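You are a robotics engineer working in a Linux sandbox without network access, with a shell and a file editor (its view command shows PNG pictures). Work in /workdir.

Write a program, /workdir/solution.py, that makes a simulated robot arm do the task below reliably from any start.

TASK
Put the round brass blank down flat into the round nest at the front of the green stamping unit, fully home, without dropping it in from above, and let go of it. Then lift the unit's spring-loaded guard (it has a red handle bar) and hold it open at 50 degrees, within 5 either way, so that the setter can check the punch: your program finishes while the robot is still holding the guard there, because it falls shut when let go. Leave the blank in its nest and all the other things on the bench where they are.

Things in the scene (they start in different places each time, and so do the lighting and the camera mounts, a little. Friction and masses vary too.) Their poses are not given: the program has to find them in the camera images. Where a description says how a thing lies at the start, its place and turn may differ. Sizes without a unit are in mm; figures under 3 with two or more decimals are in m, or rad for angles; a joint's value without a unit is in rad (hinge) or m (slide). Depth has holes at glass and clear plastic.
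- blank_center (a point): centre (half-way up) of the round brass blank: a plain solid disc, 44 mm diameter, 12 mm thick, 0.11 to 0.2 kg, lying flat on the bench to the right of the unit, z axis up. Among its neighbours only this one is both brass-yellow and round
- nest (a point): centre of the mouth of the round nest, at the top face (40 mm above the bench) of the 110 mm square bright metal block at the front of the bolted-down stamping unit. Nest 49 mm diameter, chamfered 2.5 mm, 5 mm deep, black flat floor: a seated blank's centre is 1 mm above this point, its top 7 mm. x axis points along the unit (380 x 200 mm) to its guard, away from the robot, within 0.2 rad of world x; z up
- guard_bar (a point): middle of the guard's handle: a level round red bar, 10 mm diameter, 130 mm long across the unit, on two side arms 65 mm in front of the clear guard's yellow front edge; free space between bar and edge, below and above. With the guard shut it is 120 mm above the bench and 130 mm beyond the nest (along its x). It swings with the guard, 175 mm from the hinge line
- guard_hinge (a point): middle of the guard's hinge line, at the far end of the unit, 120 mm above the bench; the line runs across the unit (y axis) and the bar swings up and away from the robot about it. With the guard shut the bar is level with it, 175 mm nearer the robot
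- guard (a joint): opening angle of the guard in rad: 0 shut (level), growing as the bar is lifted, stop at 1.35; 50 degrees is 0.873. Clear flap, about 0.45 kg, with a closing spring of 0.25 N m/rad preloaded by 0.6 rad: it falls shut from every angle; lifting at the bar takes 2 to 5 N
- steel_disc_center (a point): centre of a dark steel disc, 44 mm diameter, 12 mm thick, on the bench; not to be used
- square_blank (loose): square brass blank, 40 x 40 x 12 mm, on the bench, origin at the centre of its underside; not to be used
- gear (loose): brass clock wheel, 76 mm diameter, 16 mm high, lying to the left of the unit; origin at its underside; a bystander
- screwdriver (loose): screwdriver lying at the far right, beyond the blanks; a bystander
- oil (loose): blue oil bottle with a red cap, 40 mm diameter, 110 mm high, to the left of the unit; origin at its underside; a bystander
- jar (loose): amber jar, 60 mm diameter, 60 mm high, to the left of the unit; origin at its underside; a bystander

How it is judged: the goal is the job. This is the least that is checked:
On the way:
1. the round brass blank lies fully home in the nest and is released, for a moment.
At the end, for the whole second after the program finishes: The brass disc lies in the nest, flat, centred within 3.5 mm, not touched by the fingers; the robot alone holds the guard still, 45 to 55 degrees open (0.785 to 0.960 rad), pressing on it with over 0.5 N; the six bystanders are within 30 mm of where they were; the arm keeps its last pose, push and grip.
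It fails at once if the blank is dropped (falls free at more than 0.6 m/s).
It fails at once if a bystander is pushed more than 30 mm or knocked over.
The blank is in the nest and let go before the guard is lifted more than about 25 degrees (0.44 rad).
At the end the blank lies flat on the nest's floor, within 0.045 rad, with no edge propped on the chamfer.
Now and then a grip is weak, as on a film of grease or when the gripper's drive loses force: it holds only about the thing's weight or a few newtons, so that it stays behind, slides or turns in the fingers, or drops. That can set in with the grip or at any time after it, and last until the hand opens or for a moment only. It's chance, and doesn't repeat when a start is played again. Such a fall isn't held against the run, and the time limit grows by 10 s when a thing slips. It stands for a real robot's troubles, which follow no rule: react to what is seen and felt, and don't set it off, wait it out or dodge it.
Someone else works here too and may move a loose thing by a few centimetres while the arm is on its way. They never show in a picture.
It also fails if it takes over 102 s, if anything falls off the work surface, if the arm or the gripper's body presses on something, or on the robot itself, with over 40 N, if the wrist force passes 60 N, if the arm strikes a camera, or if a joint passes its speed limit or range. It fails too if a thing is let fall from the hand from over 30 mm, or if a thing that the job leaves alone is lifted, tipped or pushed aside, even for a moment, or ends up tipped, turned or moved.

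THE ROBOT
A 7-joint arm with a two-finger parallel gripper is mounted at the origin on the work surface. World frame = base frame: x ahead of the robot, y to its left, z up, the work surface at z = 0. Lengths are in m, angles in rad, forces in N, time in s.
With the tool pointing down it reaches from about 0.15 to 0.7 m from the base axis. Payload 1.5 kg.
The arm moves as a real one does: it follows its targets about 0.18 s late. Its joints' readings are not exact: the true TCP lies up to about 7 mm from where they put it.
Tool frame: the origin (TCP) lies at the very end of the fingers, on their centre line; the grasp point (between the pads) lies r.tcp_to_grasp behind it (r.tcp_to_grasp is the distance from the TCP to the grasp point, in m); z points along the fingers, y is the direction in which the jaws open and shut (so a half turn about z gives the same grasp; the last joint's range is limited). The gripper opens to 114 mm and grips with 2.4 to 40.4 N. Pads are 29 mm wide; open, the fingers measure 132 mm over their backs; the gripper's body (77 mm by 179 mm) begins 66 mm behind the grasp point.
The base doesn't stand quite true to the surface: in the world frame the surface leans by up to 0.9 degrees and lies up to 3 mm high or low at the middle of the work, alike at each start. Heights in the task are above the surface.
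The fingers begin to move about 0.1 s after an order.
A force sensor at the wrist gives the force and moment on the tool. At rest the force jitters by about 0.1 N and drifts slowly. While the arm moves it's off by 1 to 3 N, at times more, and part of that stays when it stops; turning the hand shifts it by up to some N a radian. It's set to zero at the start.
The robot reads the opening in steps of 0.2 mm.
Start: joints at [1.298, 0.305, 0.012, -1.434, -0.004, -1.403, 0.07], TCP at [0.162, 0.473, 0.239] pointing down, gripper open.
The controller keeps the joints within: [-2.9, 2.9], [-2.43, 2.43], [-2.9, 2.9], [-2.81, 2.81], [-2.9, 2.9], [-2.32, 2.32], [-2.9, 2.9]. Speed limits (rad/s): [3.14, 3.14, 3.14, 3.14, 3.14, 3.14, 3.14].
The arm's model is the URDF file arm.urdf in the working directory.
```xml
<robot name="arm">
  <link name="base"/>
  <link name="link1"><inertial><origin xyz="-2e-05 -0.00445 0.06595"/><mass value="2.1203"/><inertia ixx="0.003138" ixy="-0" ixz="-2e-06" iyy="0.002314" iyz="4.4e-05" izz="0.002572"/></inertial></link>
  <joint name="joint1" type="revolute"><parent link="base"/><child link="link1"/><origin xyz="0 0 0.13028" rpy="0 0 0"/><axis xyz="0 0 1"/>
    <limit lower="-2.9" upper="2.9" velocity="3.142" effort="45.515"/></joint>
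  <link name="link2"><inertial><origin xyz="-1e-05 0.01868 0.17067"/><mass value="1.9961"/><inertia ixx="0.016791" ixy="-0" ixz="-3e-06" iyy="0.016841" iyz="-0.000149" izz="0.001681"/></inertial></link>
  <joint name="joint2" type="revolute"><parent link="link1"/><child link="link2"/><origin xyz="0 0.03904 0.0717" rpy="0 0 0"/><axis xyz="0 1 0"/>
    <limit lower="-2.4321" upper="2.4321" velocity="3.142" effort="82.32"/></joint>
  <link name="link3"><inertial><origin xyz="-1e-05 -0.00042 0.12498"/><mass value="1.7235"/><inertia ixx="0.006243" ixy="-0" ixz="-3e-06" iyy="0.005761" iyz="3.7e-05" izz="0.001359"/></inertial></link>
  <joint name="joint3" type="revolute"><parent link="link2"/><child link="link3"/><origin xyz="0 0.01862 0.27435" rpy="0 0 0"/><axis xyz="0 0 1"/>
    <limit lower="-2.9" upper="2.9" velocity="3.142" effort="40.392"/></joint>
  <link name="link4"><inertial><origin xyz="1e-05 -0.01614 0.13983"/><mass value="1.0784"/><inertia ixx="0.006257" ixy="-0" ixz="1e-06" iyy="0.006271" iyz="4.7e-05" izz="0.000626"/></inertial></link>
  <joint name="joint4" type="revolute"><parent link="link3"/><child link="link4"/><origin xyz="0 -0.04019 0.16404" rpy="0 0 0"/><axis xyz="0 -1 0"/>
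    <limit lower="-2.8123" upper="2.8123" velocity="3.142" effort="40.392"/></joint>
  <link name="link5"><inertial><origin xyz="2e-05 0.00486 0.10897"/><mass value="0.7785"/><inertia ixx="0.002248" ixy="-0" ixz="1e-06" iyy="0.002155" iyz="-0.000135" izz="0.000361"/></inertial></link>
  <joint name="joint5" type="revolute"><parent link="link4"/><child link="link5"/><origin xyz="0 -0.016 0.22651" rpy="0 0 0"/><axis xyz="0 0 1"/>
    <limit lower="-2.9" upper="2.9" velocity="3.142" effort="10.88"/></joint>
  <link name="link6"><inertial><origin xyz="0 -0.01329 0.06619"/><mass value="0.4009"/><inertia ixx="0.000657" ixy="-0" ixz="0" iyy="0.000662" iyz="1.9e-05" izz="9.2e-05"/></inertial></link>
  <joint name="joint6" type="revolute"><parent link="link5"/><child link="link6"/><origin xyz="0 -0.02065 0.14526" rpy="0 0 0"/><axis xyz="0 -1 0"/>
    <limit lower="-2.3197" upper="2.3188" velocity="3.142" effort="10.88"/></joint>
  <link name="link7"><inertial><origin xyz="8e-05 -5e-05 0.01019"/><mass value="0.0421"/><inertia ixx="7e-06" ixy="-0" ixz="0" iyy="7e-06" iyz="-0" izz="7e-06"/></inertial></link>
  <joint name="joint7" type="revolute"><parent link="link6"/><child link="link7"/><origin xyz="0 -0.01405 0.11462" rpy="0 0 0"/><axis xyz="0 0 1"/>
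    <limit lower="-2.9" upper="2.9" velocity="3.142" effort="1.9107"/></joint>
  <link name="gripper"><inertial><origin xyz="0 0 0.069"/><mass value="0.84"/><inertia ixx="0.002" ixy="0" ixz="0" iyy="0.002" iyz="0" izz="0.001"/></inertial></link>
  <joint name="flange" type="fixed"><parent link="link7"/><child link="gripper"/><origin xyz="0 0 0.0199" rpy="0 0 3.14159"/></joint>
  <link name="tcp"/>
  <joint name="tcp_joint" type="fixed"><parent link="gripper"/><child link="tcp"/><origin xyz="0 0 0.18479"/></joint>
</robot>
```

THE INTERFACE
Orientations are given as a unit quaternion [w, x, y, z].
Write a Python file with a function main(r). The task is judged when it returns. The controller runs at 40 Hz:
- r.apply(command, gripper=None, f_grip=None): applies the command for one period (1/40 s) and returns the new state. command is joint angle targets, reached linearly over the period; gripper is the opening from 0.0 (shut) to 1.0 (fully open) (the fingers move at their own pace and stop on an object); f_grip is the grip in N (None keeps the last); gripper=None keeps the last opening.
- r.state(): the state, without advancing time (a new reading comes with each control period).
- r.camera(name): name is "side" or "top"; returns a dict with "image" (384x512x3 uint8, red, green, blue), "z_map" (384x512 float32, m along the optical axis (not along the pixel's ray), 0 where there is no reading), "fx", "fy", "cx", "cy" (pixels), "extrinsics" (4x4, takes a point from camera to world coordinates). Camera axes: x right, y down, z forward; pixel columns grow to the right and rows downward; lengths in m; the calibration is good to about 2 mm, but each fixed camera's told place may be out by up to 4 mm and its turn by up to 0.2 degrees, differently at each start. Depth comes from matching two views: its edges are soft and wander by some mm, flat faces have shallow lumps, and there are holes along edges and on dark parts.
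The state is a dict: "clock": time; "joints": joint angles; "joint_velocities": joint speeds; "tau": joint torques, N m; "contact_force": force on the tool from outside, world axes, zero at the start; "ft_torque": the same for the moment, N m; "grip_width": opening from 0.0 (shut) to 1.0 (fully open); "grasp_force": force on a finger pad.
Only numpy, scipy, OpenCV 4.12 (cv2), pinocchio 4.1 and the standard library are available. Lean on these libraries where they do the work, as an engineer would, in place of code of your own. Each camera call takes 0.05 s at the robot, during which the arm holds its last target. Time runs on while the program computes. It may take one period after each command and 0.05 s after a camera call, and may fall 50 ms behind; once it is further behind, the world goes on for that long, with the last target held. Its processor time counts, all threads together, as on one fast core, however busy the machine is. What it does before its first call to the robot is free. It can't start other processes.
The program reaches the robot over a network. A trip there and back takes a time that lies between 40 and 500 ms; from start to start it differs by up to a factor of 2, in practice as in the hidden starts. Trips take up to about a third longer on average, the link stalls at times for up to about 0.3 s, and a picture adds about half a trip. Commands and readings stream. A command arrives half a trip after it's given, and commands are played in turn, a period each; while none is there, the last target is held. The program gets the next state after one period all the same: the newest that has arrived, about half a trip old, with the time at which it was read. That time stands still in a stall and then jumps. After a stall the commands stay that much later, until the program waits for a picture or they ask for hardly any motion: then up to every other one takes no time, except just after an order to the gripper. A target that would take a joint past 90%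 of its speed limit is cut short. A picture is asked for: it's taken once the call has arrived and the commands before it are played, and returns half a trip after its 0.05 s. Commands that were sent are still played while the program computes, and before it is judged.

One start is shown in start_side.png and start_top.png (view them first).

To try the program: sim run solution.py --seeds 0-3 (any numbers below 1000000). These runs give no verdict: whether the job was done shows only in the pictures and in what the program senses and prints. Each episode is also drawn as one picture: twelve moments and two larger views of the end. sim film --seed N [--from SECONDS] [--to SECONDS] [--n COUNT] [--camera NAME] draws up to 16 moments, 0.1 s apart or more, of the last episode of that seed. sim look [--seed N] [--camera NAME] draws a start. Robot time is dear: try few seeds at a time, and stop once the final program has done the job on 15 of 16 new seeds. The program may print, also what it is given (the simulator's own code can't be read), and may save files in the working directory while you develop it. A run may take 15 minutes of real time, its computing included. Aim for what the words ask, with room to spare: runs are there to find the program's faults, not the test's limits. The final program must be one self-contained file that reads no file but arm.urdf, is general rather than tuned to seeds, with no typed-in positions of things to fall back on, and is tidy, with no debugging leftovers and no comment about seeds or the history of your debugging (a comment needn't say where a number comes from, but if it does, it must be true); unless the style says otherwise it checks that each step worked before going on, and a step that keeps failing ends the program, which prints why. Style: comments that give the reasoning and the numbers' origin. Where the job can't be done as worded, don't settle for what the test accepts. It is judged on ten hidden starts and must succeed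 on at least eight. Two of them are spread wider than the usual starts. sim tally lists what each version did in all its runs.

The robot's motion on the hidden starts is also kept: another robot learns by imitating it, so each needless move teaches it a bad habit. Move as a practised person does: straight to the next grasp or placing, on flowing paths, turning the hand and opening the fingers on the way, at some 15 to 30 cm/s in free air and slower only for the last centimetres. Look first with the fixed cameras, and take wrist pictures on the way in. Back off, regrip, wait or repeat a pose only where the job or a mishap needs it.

View /workdir/start_side.png

View /workdir/start_top.png

```bash
cd /workdir; ls -la; cat arm.urdf | head -50; sim --help; sim run --help; sim film --help; sim look --help; nproc; python3 -V
```

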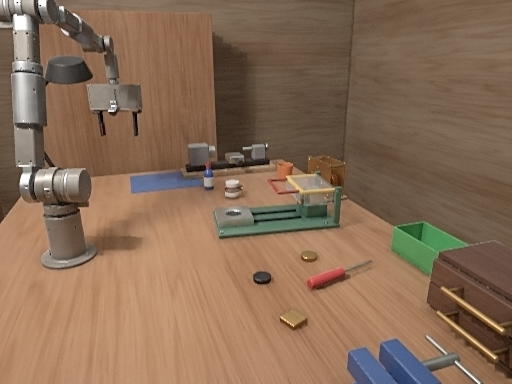

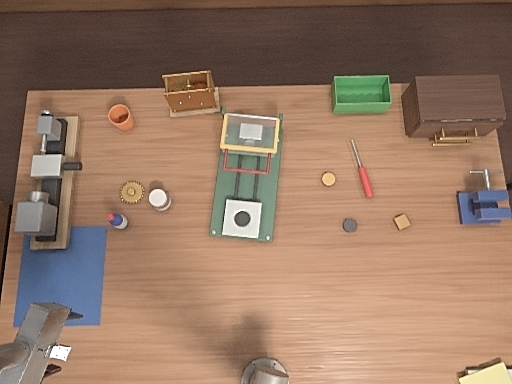

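```text
total 544
drwxr-xr-x  3 agent agent   4096 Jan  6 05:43 .
drwxr-xr-x 23 root  root    4096 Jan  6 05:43 ..
-rw-r--r--  1 agent agent   3461 Jan  1  1970 arm.urdf
drwxr-xr-x  2 agent agent   4096 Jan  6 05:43 pics
-rw-r--r--  1 agent agent 264286 Jan  1  1970 start_side.png
-rw-r--r--  1 agent agent 270502 Jan  1  1970 start_top.png
<robot name="arm">
  <link name="base"/>
  <link name="link1"><inertial><origin xyz="-2e-05 -0.00445 0.06595"/><mass value="2.1203"/><inertia ixx="0.003138" ixy="-0" ixz="-2e-06" iyy="0.002314" iyz="4.4e-05" izz="0.002572"/></inertial></link>
  <joint name="joint1" type="revolute"><parent link="base"/><child link="link1"/><origin xyz="0 0 0.13028" rpy="0 0 0"/><axis xyz="0 0 1"/>
    <limit lower="-2.9" upper="2.9" velocity="3.142" effort="45.515"/></joint>
  <link name="link2"><inertial><origin xyz="-1e-05 0.01868 0.17067"/><mass value="1.9961"/><inertia ixx="0.016791" ixy="-0" ixz="-3e-06" iyy="0.016841" iyz="-0.000149" izz="0.001681"/></inertial></link>
  <joint name="joint2" type="revolute"><parent link="link1"/><child link="link2"/><origin xyz="0 0.03904 0.0717" rpy="0 0 0"/><axis xyz="0 1 0"/>
    <limit lower="-2.4321" upper="2.4321" velocity="3.142" effort="82.32"/></joint>
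  <link name="link3"><inertial><origin xyz="-1e-05 -0.00042 0.12498"/><mass value="1.7235"/><inertia ixx="0.006243" ixy="-0" ixz="-3e-06" iyy="0.005761" iyz="3.7e-05" izz="0.001359"/></inertial></link>
  <joint name="joint3" type="revolute"><parent link="link2"/><child link="link3"/><origin xyz="0 0.01862 0.27435" rpy="0 0 0"/><axis xyz="0 0 1"/>
    <limit lower="-2.9" upper="2.9" velocity="3.142" effort="40.392"/></joint>
  <link name="link4"><inertial><origin xyz="1e-05 -0.01614 0.13983"/><mass value="1.0784"/><inertia ixx="0.006257" ixy="-0" ixz="1e-06" iyy="0.006271" iyz="4.7e-05" izz="0.000626"/></inertial></link>
  <joint name="joint4" type="revolute"><parent link="link3"/><child link="link4"/><origin xyz="0 -0.04019 0.16404" rpy="0 0 0"/><axis xyz="0 -1 0"/>
    <limit lower="-2.8123" upper="2.8123" velocity="3.142" effort="40.392"/></joint>
  <link name="link5"><inertial><origin xyz="2e-05 0.00486 0.10897"/><mass value="0.7785"/><inertia ixx="0.002248" ixy="-0" ixz="1e-06" iyy="0.002155" iyz="-0.000135" izz="0.000361"/></inertial></link>
  <joint name="joint5" type="revolute"><parent link="link4"/><child link="link5"/><origin xyz="0 -0.016 0.22651" rpy="0 0 0"/><axis xyz="0 0 1"/>
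    <limit lower="-2.9" upper="2.9" velocity="3.142" effort="10.88"/></joint>
  <link name="link6"><inertial><origin xyz="0 -0.01329 0.06619"/><mass value="0.4009"/><inertia ixx="0.000657" ixy="-0" ixz="0" iyy="0.000662" iyz="1.9e-05" izz="9.2e-05"/></inertial></link>
  <joint name="joint6" type="revolute"><parent link="link5"/><child link="link6"/><origin xyz="0 -0.02065 0.14526" rpy="0 0 0"/><axis xyz="0 -1 0"/>
    <limit lower="-2.3197" upper="2.3188" velocity="3.142" effort="10.88"/></joint>
  <link name="link7"><inertial><origin xyz="8e-05 -5e-05 0.01019"/><mass value="0.0421"/><inertia ixx="7e-06" ixy="-0" ixz="0" iyy="7e-06" iyz="-0" izz="7e-06"/></inertial></link>
  <joint name="joint7" type="revolute"><parent link="link6"/><child link="link7"/><origin xyz="0 -0.01405 0.11462" rpy="0 0 0"/><axis xyz="0 0 1"/>
    <limit lower="-2.9" upper="2.9" velocity="3.142" effort="1.9107"/></joint>
  <link name="gripper"><inertial><origin xyz="0 0 0.069"/><mass value="0.84"/><inertia ixx="0.002" ixy="0" ixz="0" iyy="0.002" iyz="0" izz="0.001"/></inertial></link>
  <joint name="flange" type="fixed"><parent link="link7"/><child link="gripper"/><origin xyz="0 0 0.0199" rpy="0 0 3.14159"/></joint>
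  <link name="tcp"/>
  <joint name="tcp_joint" type="fixed"><parent link="gripper"/><child link="tcp"/><origin xyz="0 0 0.18479"/></joint>
</robot>usage: sim [-h] {run,look,film,tally} ...

positional arguments:
  {run,look,film,tally}

options:
  -h, --help            show this help message and exit
usage: sim run [-h] [--seeds SEEDS] [--film] program

positional arguments:
  program

options:
  -h, --help     show this help message and exit
  --seeds SEEDS
  --film
usage: sim film [-h] [--seed SEED] [--from START] [--to STOP] [--n N]
                [--camera CAMERA]

options:
  -h, --help       show this help message and exit
  --seed SEED
  --from START
  --to STOP
  --n N
  --camera CAMERA
usage: sim look [-h] [--seed SEED] [--camera CAMERA]

options:
  -h, --help       show this help message and exit
  --seed SEED
  --camera CAMERA
4
Python 3.13.15
```

```bash
cd /workdir; mkdir -p dev data; cat > dev/grab.py <<'E'
import numpy as np, pickle, time, os
def main(r):
    s=r.state(); print(s, r.tcp_to_grasp, [a for a in dir(r) if not a.startswith('_')])
    d={}
    for n in ['top','side','top','side']:
        d.setdefault(n,[]).append(r.camera(n)); print(r.state()['clock'])
    d['s']=s
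    k=len(os.listdir('/workdir/data'))
    pickle.dump(d,open('/workdir/data/g%d_%d.pkl'%(k,os.getpid()),'wb'))
    print(d['top'][0]['extrinsics'],d['side'][0]['extrinsics'],d['top'][0]['fx'],d['side'][0]['fx'])
E
time sim run dev/grab.py --seeds 0-3; ls data pics
```

```text
seed 0: ran (3.01 s)
  peaks (forces smoothed over 0.04 s; joint_speed as a share of its limit): {'wrist_N': 0.28, 'joint_speed': 0.01}
  printed:
    {'clock': 0.0, 'joints': array([ 1.29716964e+00,  3.04897701e-01,  1.46208362e-02, -1.43391973e+00,
            1.14753264e-03, -1.40282953e+00,  6.85927505e-02]), 'joint_velocities': array([-0.00516377, -0.00146079, -0.00334645,  0.00043334, -0.00764982,
            0.00439421,  0.0026987 ]), 'tau': array([ 2.58906031e-02, -1.99977313e+01, -4.90126105e-01,  1.05679186e+01,
           -4.42807096e-01, -3.05274226e-01,  1.01518537e-02]), 'contact_force': array([0., 0., 0.]), 'ft_torque': array([-0.00386454, -0.00249973, -0.00581288]), 'grasp_force': 0.0, 'grip_width': 1.0} 0.0115 ['IKError', 'apply', 'camera', 'state', 'tcp_to_grasp']
    0.2667
    0.7167
    1.1333
    1.5833
    [[ 0.02300513 -0.97304381  0.22947007  0.2603196 ]
     [-0.99972763 -0.02329266  0.00145587 -0.00267646]
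     [ 0.00392834 -0.22944106 -0.97331463  1.2188307 ]
     [ 0.          0.          0.          1.        ]] [[ 0.95165227 -0.10913744  0.28713582  0.19918998]
     [-0.30712502 -0.32079237  0.89597237 -1.03786457]
     [-0.00567315 -0.94084073 -0.33880162  0.4847286 ]
     [ 0.          0.          0.          1.        ]] 390.4426813357588 375.92521318607265
seed 1: ran (3.47 s)
  peaks (forces smoothed over 0.04 s; joint_speed as a share of its limit): {'wrist_N': 0.28, 'joint_speed': 0.01}
  printed:
    {'clock': 0.0, 'joints': array([ 1.29717581e+00,  3.04903356e-01,  1.46122311e-02, -1.43392587e+00,
            1.14927568e-03, -1.40281321e+00,  6.85805543e-02]), 'joint_velocities': array([-0.00477195, -0.00046571,  0.00176558,  0.00275132, -0.00731348,
            0.00236037,  0.00346634]), 'tau': array([ 2.66222561e-02, -1.99922871e+01, -4.87508883e-01,  1.05743993e+01,
           -4.37957477e-01, -3.03183275e-01,  1.00666122e-02]), 'contact_force': array([0., 0., 0.]), 'ft_torque': array([ 0.00573621, -0.01312418,  0.00388292]), 'grasp_force': 0.0, 'grip_width': 1.0} 0.0115 ['IKError', 'apply', 'camera', 'state', 'tcp_to_grasp']
    0.3583
    0.9333
    1.4667
    2.0
    [[-1.09042187e-01 -9.65678351e-01  2.35743768e-01  2.62261425e-01]
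     [-9.94036707e-01  1.06148085e-01 -2.49721491e-02  1.72475765e-02]
     [-9.08685708e-04 -2.37060977e-01 -9.71494348e-01  1.20232248e+00]
     [ 0.00000000e+00  0.00000000e+00  0.00000000e+00  1.00000000e+00]] [[ 9.61389794e-01 -8.98811749e-02  2.60098134e-01  2.15641099e-01]
     [-2.75190234e-01 -3.13979828e-01  9.08673210e-01 -1.04022104e+00]
     [-7.04864198e-06 -9.45165616e-01 -3.26591423e-01  4.80418525e-01]
     [ 0.00000000e+00  0.00000000e+00  0.00000000e+00  1.00000000e+00]] 390.4426813357588 375.92521318607265
seed 2: ran (2.87 s)
  peaks (forces smoothed over 0.04 s; joint_speed as a share of its limit): {'wrist_N': 0.28, 'joint_speed': 0.01}
  printed:
    {'clock': 0.0, 'joints': array([ 1.29718411e+00,  3.04903568e-01,  1.46161996e-02, -1.43392030e+00,
            1.14256249e-03, -1.40280826e+00,  6.85846665e-02]), 'joint_velocities': array([-0.00081405,  0.00060335,  0.00047835, -0.00152005, -0.00764425,
            0.0009932 ,  0.00263809]), 'tau': array([ 2.57923878e-02, -1.99972842e+01, -4.95645660e-01,  1.05678592e+01,
           -4.41315601e-01, -3.04904737e-01,  4.26309789e-03]), 'contact_force': array([0., 0., 0.]), 'ft_torque': array([ 0.00144464,  0.0075368 , -0.00410482]), 'grasp_force': 0.0, 'grip_width': 1.0} 0.0115 ['IKError', 'apply', 'camera', 'state', 'tcp_to_grasp']
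    0.2833
    0.675
    1.0583
    1.45
    [[ 1.34125082e-01 -9.63887270e-01  2.30069105e-01  2.58333687e-01]
     [-9.90964073e-01 -1.30651685e-01  3.03371510e-02 -1.04544511e-02]
     [ 8.17322618e-04 -2.32059190e-01 -9.72701323e-01  1.20130314e+00]
     [ 0.00000000e+00  0.00000000e+00  0.00000000e+00  1.00000000e+00]] [[ 0.95701508 -0.06510423  0.28263684  0.20003615]
     [-0.28845797 -0.31523255  0.90411307 -1.0305445 ]
     [ 0.03023474 -0.94677869 -0.32046214  0.48808639]
     [ 0.          0.          0.          1.        ]] 390.4426813357588 375.92521318607265
seed 3: ran (3.38 s)
  peaks (forces smoothed over 0.04 s; joint_speed as a share of its limit): {'wrist_N': 0.28, 'joint_speed': 0.01}
  printed:
    {'clock': 0.0, 'joints': array([ 1.29717813e+00,  3.04902457e-01,  1.46100367e-02, -1.43392101e+00,
            1.15758033e-03, -1.40281646e+00,  6.85866122e-02]), 'joint_velocities': array([-0.00221268,  0.00113217, -0.00165616, -0.0008962 , -0.00894238,
           -0.00130379,  0.00228867]), 'tau': array([ 3.13196630e-02, -1.99949594e+01, -4.92803307e-01,  1.05628873e+01,
           -4.41457140e-01, -3.01744790e-01,  1.12028386e-02]), 'contact_force': array([0., 0., 0.]), 'ft_torque': array([-0.0038177 , -0.00530729, -0.00811576]), 'grasp_force': 0.0, 'grip_width': 1.0} 0.0115 ['IKError', 'apply', 'camera', 'state', 'tcp_to_grasp']
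    0.3583
    0.875
    1.4417
    1.9333
    [[ 0.01466    -0.98184531  0.18911601  0.28725153]
     [-0.99988094 -0.01348445  0.00750129 -0.01410026]
     [-0.00481498 -0.18920346 -0.9819261   1.23482543]
     [ 0.          0.          0.          1.        ]] [[ 0.96290769 -0.07349749  0.2596284   0.21670498]
     [-0.26913111 -0.33085817  0.90448953 -1.02927279]
     [ 0.01942246 -0.940814   -0.33836634  0.47669806]
     [ 0.          0.          0.          1.        ]] 390.4426813357588 375.92521318607265
4 run
data:
g0_894.pkl
g1_896.pkl
g2_895.pkl
g3_898.pkl

pics:

real	0m5.453s
user	0m0.032s
sys	0m0.000s
```

```bash
cd /workdir; cat > dev/v.py <<'E'
import numpy as np,pickle,glob,cv2
fs=sorted(glob.glob('data/g*.pkl'))
def cloud(c):
    z=c['z_map'];v,u=np.mgrid[:z.shape[0],:z.shape[1]]
    P=np.stack([(u-c['cx'])/c['fx']*z,(v-c['cy'])/c['fy']*z,z],-1)
    T=c['extrinsics'];return P@T[:3,:3].T+T[:3,3]
d=pickle.load(open(fs[0],'rb'))
for n,(x0,x1,y0,y1) in dict(top=(190,430,95,255),side=(195,390,160,335)).items():
    c=d[n][0];P=cloud(c);print(c['cx'],c['cy'],c['fx'],c['fy'])
    im=cv2.resize(c['image'][y0:y1,x0:x1,::-1],None,fx=5,fy=5,interpolation=cv2.INTER_NEAREST)
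    h=cv2.applyColorMap(np.clip((P[...,2]+.01)/.15*255,0,255).astype('u1'),cv2.COLORMAP_TURBO);h[c['z_map']==0]=0
    h=cv2.resize(h[y0:y1,x0:x1],None,fx=5,fy=5,interpolation=cv2.INTER_NEAREST)
    cv2.imwrite(f'pics/{n}.png',np.vstack([im,h]))
    print(np.std(d[n][0]['image'].astype(float)-d[n][1]['image']), np.median(np.abs(d[n][0]['z_map']-d[n][1]['z_map'])))
E
python3 dev/v.py
```

View /workdir/pics/top.png

View /workdir/pics/side.png

```text
261.6286747625953 192.96744865276773 390.4426813357588 390.4426813357588
3.573236576014492 0.0027780533
249.50865546520598 195.96561460895822 375.92521318607265 375.92521318607265
2.339280320858888 0.0029458404
```

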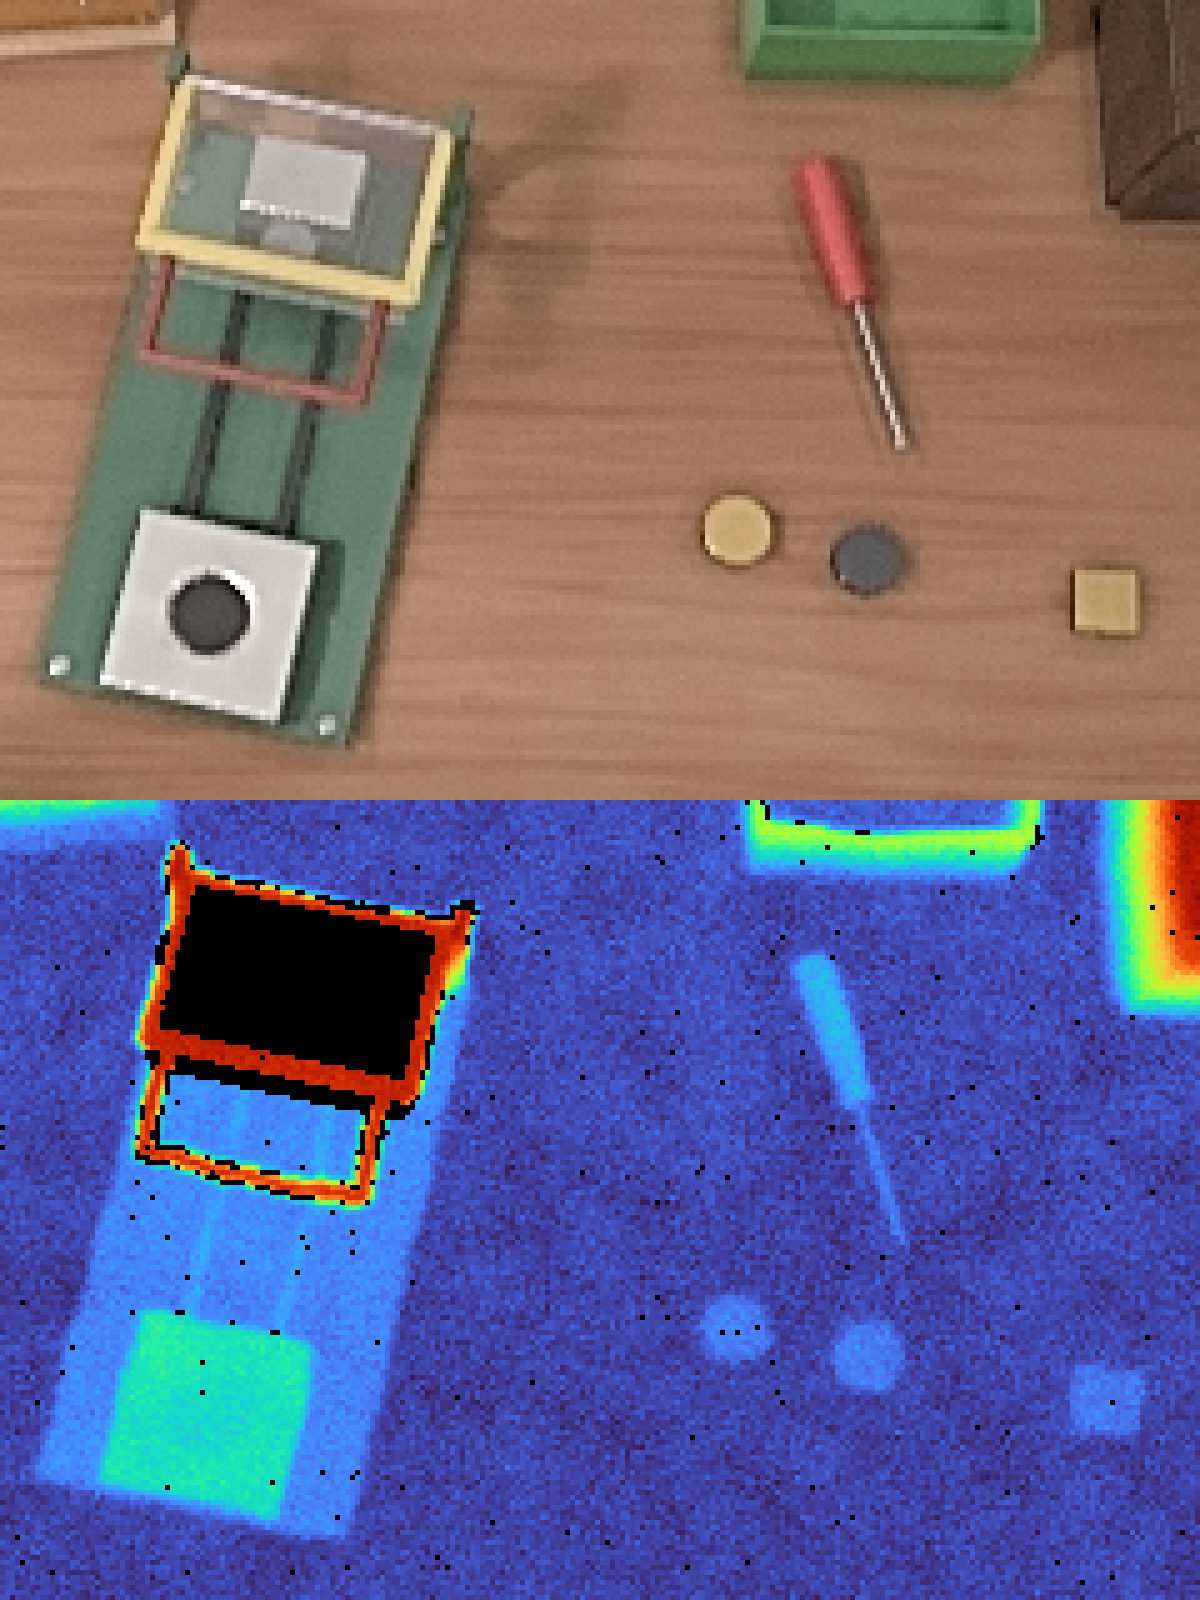

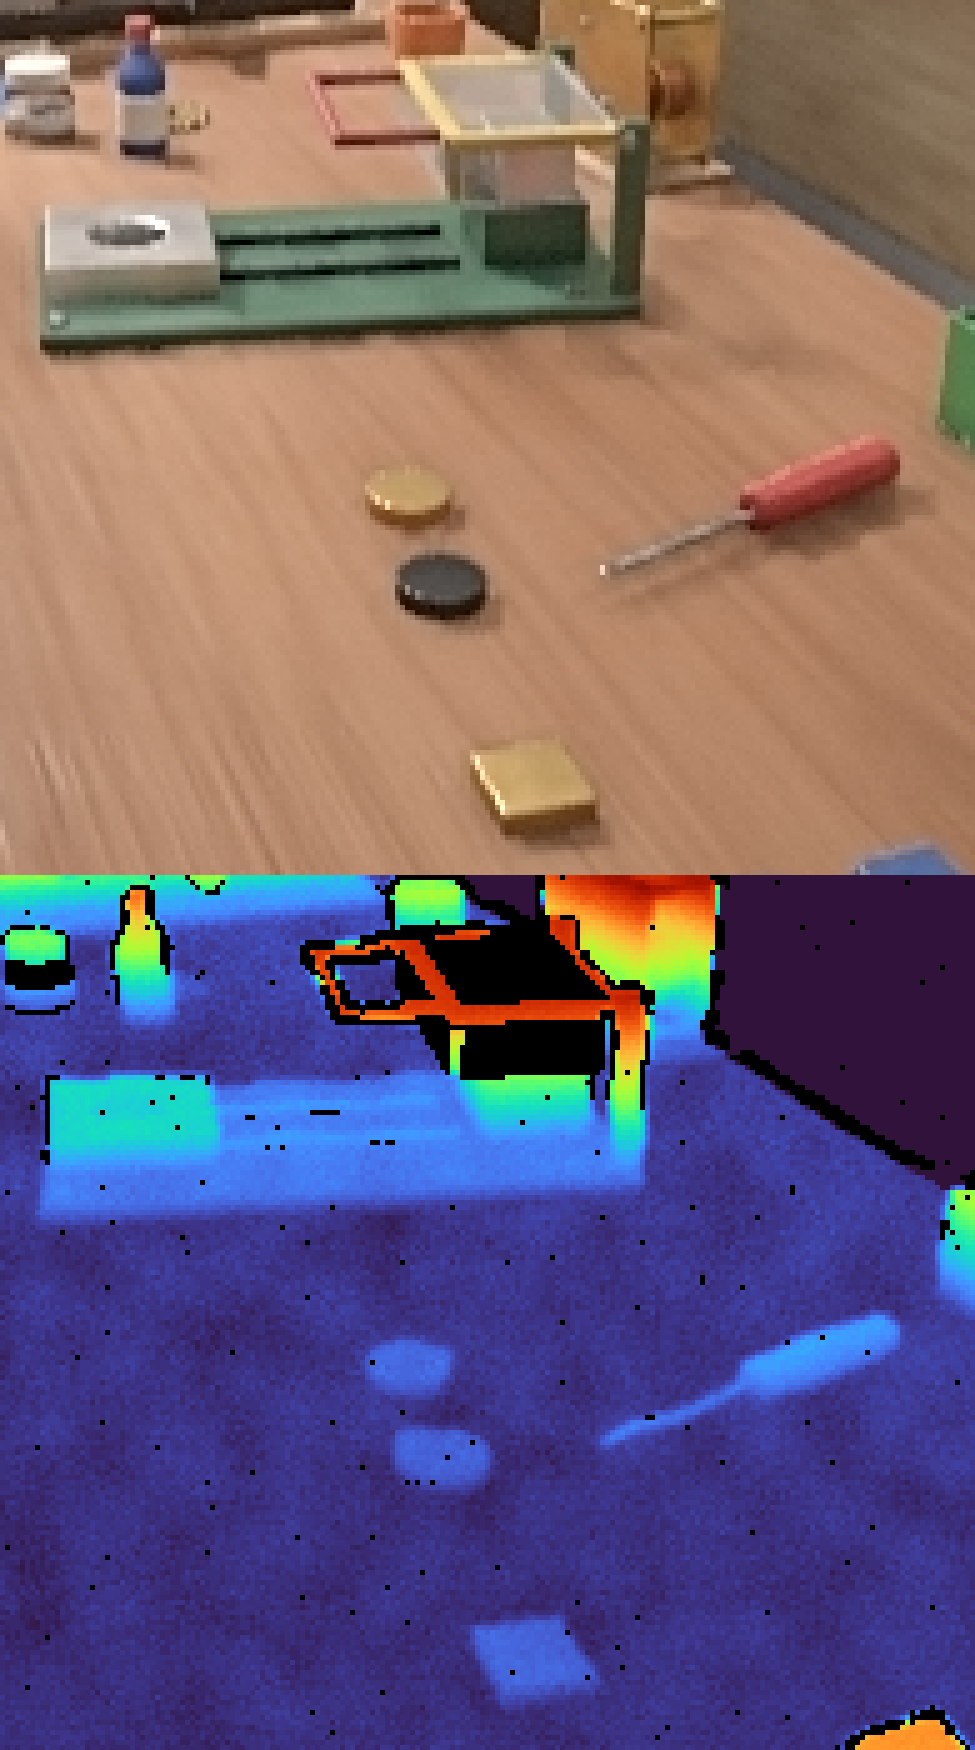

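```bash
cd /workdir; cat > dev/p1.py <<'E'
import numpy as np,pickle,glob,cv2
np.set_printoptions(precision=4,suppress=True,linewidth=160)
def cloud(c):
    z=c['z_map'];v,u=np.mgrid[:z.shape[0],:z.shape[1]]
    P=np.stack([(u-c['cx'])/c['fx']*z,(v-c['cy'])/c['fy']*z,z],-1)
    T=c['extrinsics'];return P@T[:3,:3].T+T[:3,3]
def plane(P,ok):
    m=ok&(P[...,0]>.15)&(P[...,0]<.7)&(abs(P[...,1])<.55)&(abs(P[...,2])<.02)
    Q=P[m];A=np.c_[Q[:,:2]-[.4,0],np.ones(len(Q))];k=np.ones(len(Q),bool)
    for t in(.008,.005,.004,.004,.004):
        w=np.linalg.lstsq(A[k],Q[k,2],rcond=None)[0];e=Q[:,2]-A@w;k=abs(e)<t
    return w,e[k].std()
rows=[]
for f in sorted(glob.glob('data/g*.pkl')):
    d=pickle.load(open(f,'rb'));row=[]
    for n in('top','side'):
        for c in d[n]:
            P=cloud(c);w,s=plane(P,c['z_map']>0);print(f,n,w*1000,s)
        h=P[...,2]-((P[...,:2]-[.4,0])@w[:2]+w[2])
        hh=cv2.applyColorMap(np.clip((cv2.GaussianBlur(np.where(c['z_map']>0,h,0),(0,0),1.5)+.004)/.008*255,0,255).astype('u1'),cv2.COLORMAP_TURBO)
        row+=[c['image'][...,::-1],hh]
    rows.append(np.hstack(row))
cv2.imwrite('pics/a.png',np.vstack(rows))
E
python3 dev/p1.py
```

View /workdir/pics/a.png

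```text
data/g0_894.pkl top [ 4.6148 -0.1501 -0.1002] 0.001959557084808072
data/g0_894.pkl top [ 4.5586 -0.066  -0.091 ] 0.0019647458938094
data/g0_894.pkl side [ 4.1513  2.2549 -3.2707] 0.001275843355248749
data/g0_894.pkl side [ 4.0217  2.3279 -3.1902] 0.001257208770949132
data/g1_896.pkl top [7.0378 1.0195 0.7309] 0.0019489655088972262
data/g1_896.pkl top [6.771  1.0379 0.6388] 0.00194978957444003
data/g1_896.pkl side [10.1899  1.5509  0.7282] 0.001317104792720835
data/g1_896.pkl side [10.125   1.9318  0.7893] 0.0012645374939188813
data/g2_895.pkl top [ 7.0223  3.7104 -8.751 ] 0.00196489933613747
data/g2_895.pkl top [ 6.7777  3.7913 -8.7923] 0.0019601148570746146
data/g2_895.pkl side [ 5.3219  1.6937 -2.2324] 0.0012875705916530688
data/g2_895.pkl side [ 5.4291  1.5699 -2.3086] 0.0012655118540012965
data/g3_898.pkl top [ 5.2568 -2.795   0.1454] 0.0019717716517347016
data/g3_898.pkl top [ 5.6065 -2.8227  0.2414] 0.001968122104969618
data/g3_898.pkl side [ 7.0858 -1.2549 -4.2258] 0.0012468031883657658
data/g3_898.pkl side [ 7.5422 -1.4107 -4.2597] 0.0012825070421513501
```

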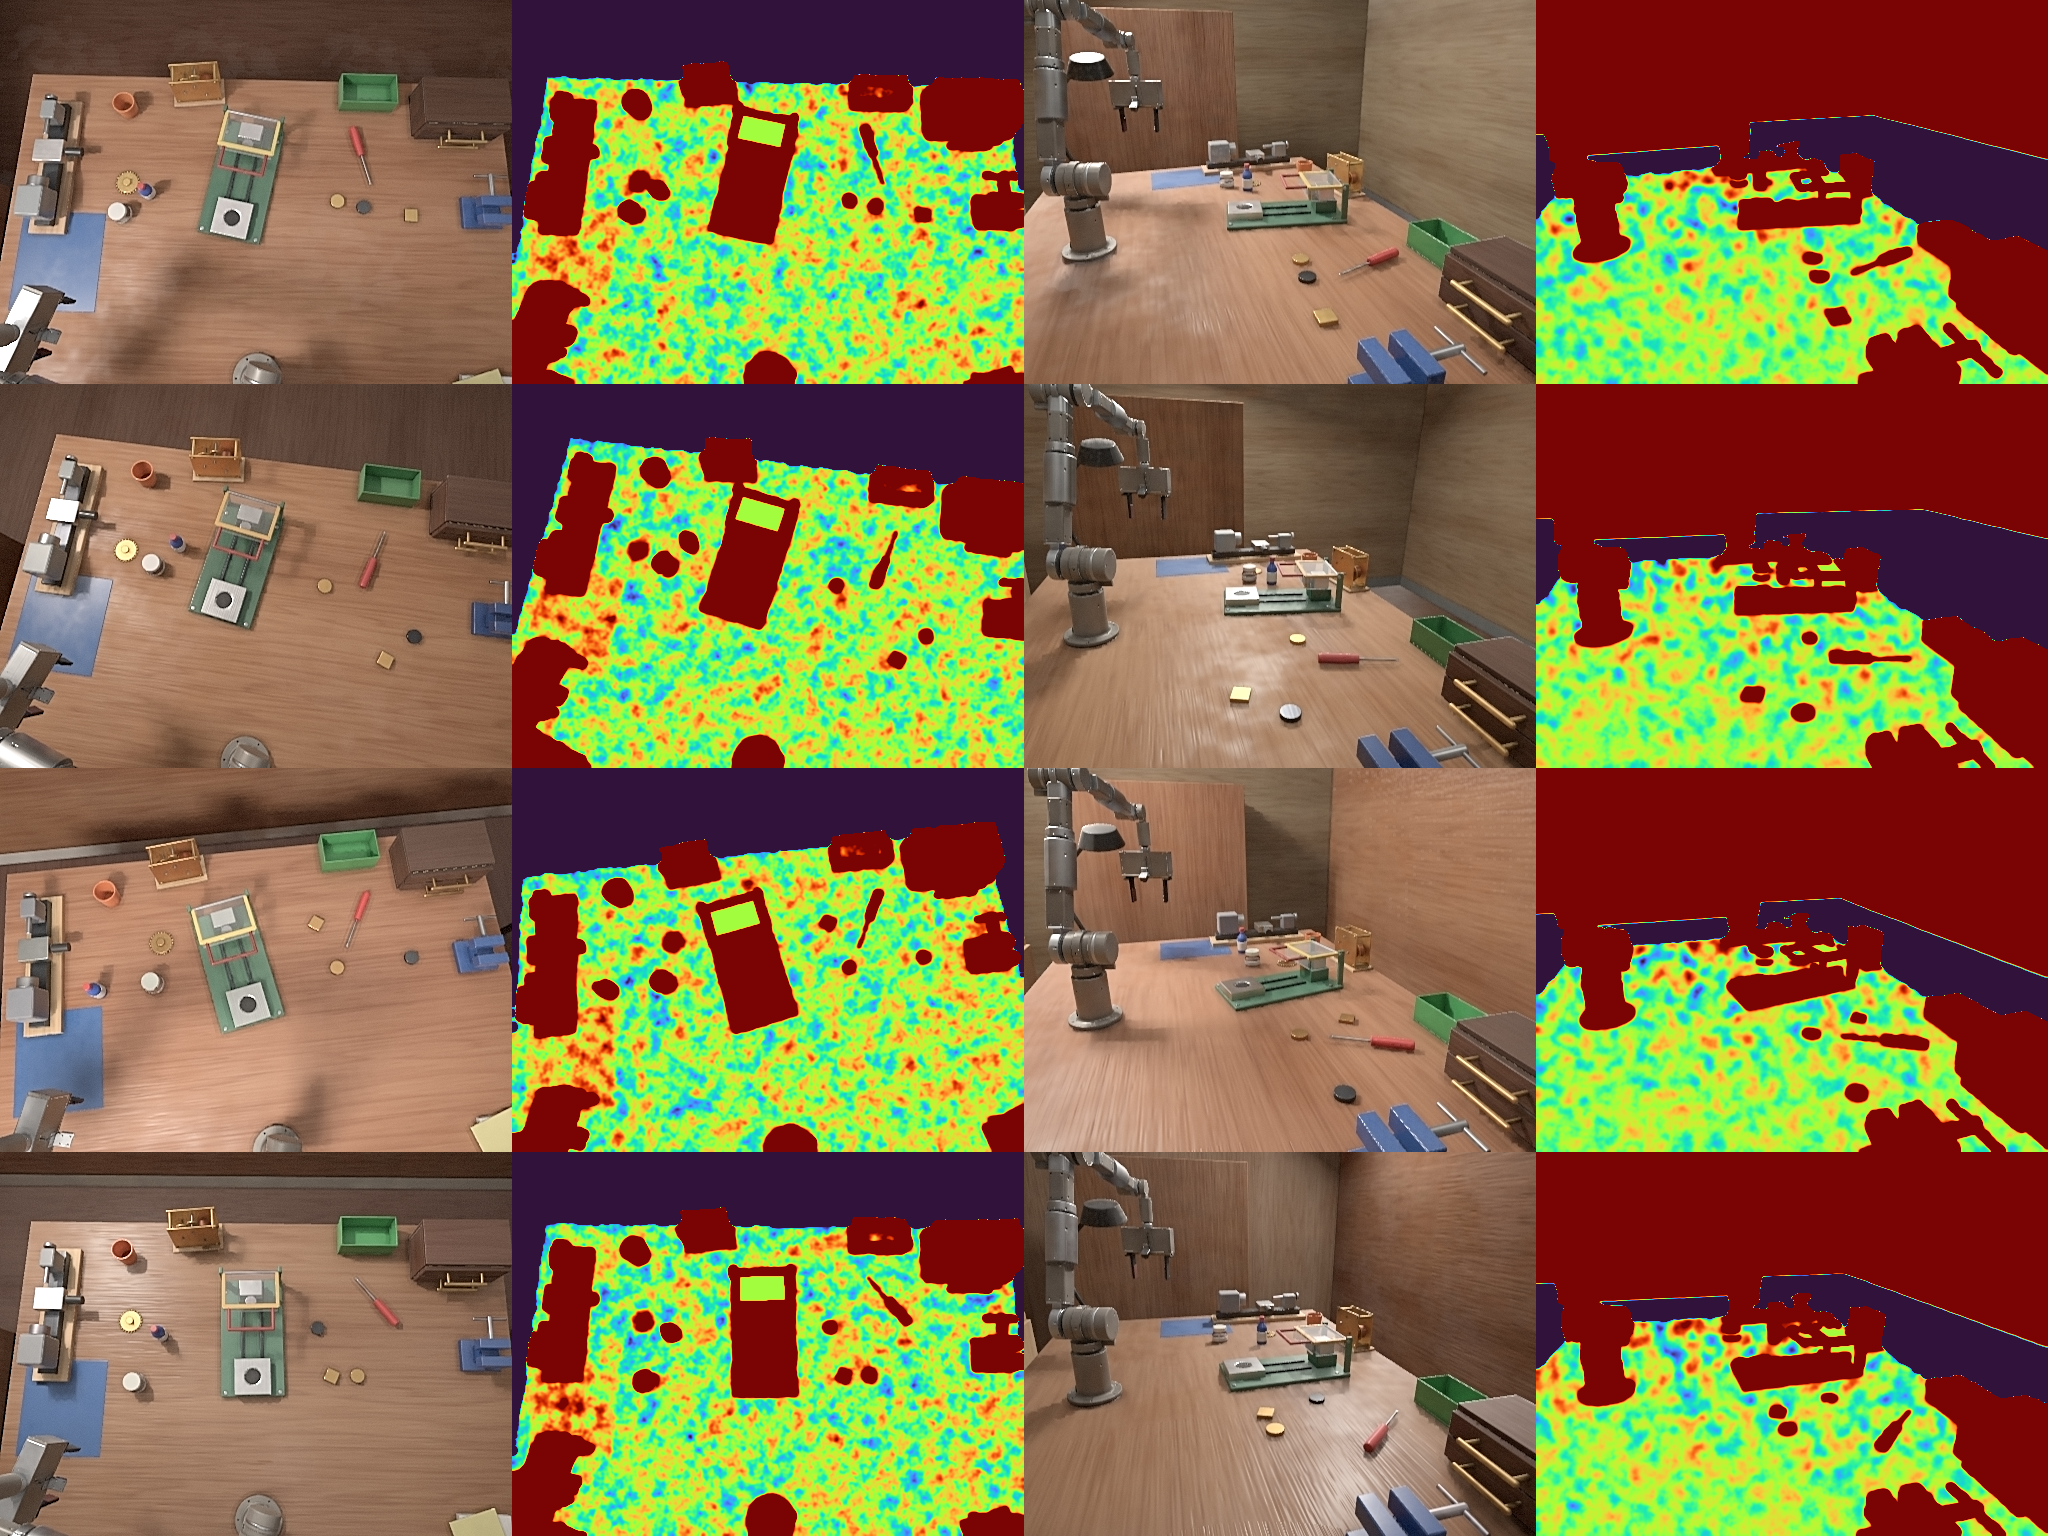

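```bash
cd /workdir; cat > dev/exp1.py <<'E'
import numpy as np, cv2, pickle, os, pinocchio as pin
from scipy.spatial.transform import Rotation as Rot, Slerp
from scipy import ndimage as ndi
np.set_printoptions(precision=4,suppress=True,linewidth=160)
M=pin.buildModelFromUrdf('/workdir/arm.urdf');D=M.createData();F=M.getFrameId('tcp')
def fk(q):
    pin.framesForwardKinematics(M,D,q);T=D.oMf[F];return T.translation.copy(),T.rotation.copy()
def ik(p,R,q):
    q=q.copy()
    for i in range(4):
        p0,R0=fk(q);e=np.r_[p-p0,pin.log3(R@R0.T)]
        J=pin.computeFrameJacobian(M,D,q,F,pin.LOCAL_WORLD_ALIGNED)
        Ji=J.T@np.linalg.inv(J@J.T+1e-6*np.eye(6));n=np.zeros(7)
        q+=Ji@e
    return q
def cloud(c):
    z=c['z_map'];v,u=np.mgrid[:z.shape[0],:z.shape[1]]
    P=np.stack([(u-c['cx'])/c['fx']*z,(v-c['cy'])/c['fy']*z,z],-1)
    T=c['extrinsics'];return P@T[:3,:3].T+T[:3,3]
def see(c):
    P=cloud(c);ok=c['z_map']>0
    m=ok&(P[...,0]>.15)&(P[...,0]<.7)&(abs(P[...,1])<.55)&(abs(P[...,2])<.02)
    Q=P[m][::5];A=np.c_[Q[:,:2],np.ones(len(Q))];k=np.ones(len(Q),bool)
    for t in(.008,.005,.004,.004):
        w=np.linalg.lstsq(A[k],Q[k,2],rcond=None)[0];k=abs(Q[:,2]-A@w)<t
    h=np.where(ok,P[...,2]-P[...,:2]@w[:2]-w[2],0);h=cv2.medianBlur(h.astype('f4'),3)
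    im=c['image'].astype(float)
    L,n=ndi.label(ndi.binary_opening((h>.03)&(h<.05),iterations=2));k=np.argmax([((L==i)&(abs(P[...,1])<.2)&(P[...,0]<.55)).sum() for i in range(1,n+1)])+1
    nest=P[L==k].mean(0)
    L,n=ndi.label(ndi.binary_opening((h>.006)&(P[...,1]<-.1)&(P[...,1]>-.55)&(P[...,0]<.65)&(P[...,0]>.2)));best=None
    for i in range(1,n+1):
        m=L==i
        if 100<m.sum()<260:
            col=np.median(im[m],0);xy=P[m].mean(0);print(xy,col,m.sum())
            if col[2]<.7*col[1] and(best is None or xy[1]>best[1]):best=xy
    return w,nest,best
def main(r):
    log=[];pics={};S={'q':r.state()['joints'].copy()};S['p'],S['R']=fk(S['q']);print(S['p'],S['R'])
    def step(p,R,g=None,f=None):
        S['q']=ik(p,R,S['q']);S['p']=p;S['R']=R;s=r.apply(S['q'],g,f);log.append((p,S['q'],s));return s
    def move(p,R,T,g=None,f=None):
        p0=S['p'];sl=Slerp([0,1],Rot.from_matrix([S['R'],R]));n=int(T*40)
        for i in range(1,n+1):
            t=i/n;u=t**3*(10-15*t+6*t*t);s=step(p0+(p-p0)*u,sl(min(u,1)).as_matrix(),g,f)
        return s
    def hold(T,g=None,f=None):return move(S['p'],S['R'],T,g,f)
    def pic(n):
        pics[n]=dict(top=r.camera('top'),side=r.camera('side'),s=r.state(),i=len(log))
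    def down(v,lim,dist):
        f0=np.mean([l[2]['contact_force'] for l in log[-6:]],0)
        for i in range(int(dist/v*40)):
            s=step(S['p']-[0,0,v/40],S['R'])
            if s['contact_force'][2]-f0[2]>lim:break
        return fk(s['joints'])[0]
    pic('start');w,nest,b=see(pics['start']['top']);print(w,nest,b)
    y=np.array([np.sign(S['R'][0,1]),0,0]);z=np.array([0,0,-1.]);R=np.c_[np.cross(y,z),y,z]
    move(np.r_[b[:2],.17],R,3.5,.65);move(np.r_[b[:2],.035],R,1.2);hold(.4);pic('hover')
    move(np.r_[b[:2],.012],R,.6);hold(.6)
    c=down(.006,2,.025);print('touch',c,S['p']);hold(.8);pic('touch')
    move(c+[0,0,.0065]-(fk(log[-1][2]['joints'])[0]-S['p'])*[1,1,0],R,.4);hold(.4);hold(1.2,0,20);pic('grip');print(log[-1][2])
    z0=S['p'][2]
    move(S['p']+[0,0,.07],R,.8);hold(.5);print(log[-1][2])
    move(np.r_[nest[:2],S['p'][2]],R,1.5);move(np.r_[nest[:2],z0+.052],R,.6);hold(.5);pic('nest')
    c=down(.006,3,.025);print('touch',c,S['p'],c[2]-z0);hold(1);pic('in');print(log[-1][2])
    pickle.dump((log,pics),open('/workdir/data/exp1.pkl','wb'))
E
sim run dev/exp1.py --seeds 1; ls pics
```

```text
seed 1: stopped at 1.11 s: the program stopped with an error, or used up its computing time (1.11 s)
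  peaks (forces smoothed over 0.04 s; joint_speed as a share of its limit): {'wrist_N': 0.28, 'joint_speed': 0.01}
  printed:
    Traceback (most recent call last):
      File "/workdir/dev/exp1.py", line 57, in main
        move(np.r_[b[:2],.17],R,3.5,.65);move(np.r_[b[:2],.035],R,1.2);hold(.4);pic('hover')
                   ~^^^^
    TypeError: 'NoneType' object is not subscriptable
    [0.16   0.4737 0.2382] [[ 0.3226  0.9465 -0.0053]
     [ 0.9465 -0.3226  0.0014]
     [-0.0004 -0.0055 -1.    ]]
    [ 0.5165 -0.4872  0.0012] [102.  96.  93.] 151
    [ 0.5078 -0.2463  0.002 ] [209. 166. 119.] 135
    [ 0.0071  0.0037 -0.0116] [0.4172 0.0435 0.0379] None
1 run
a.png
side.png
top.png
```

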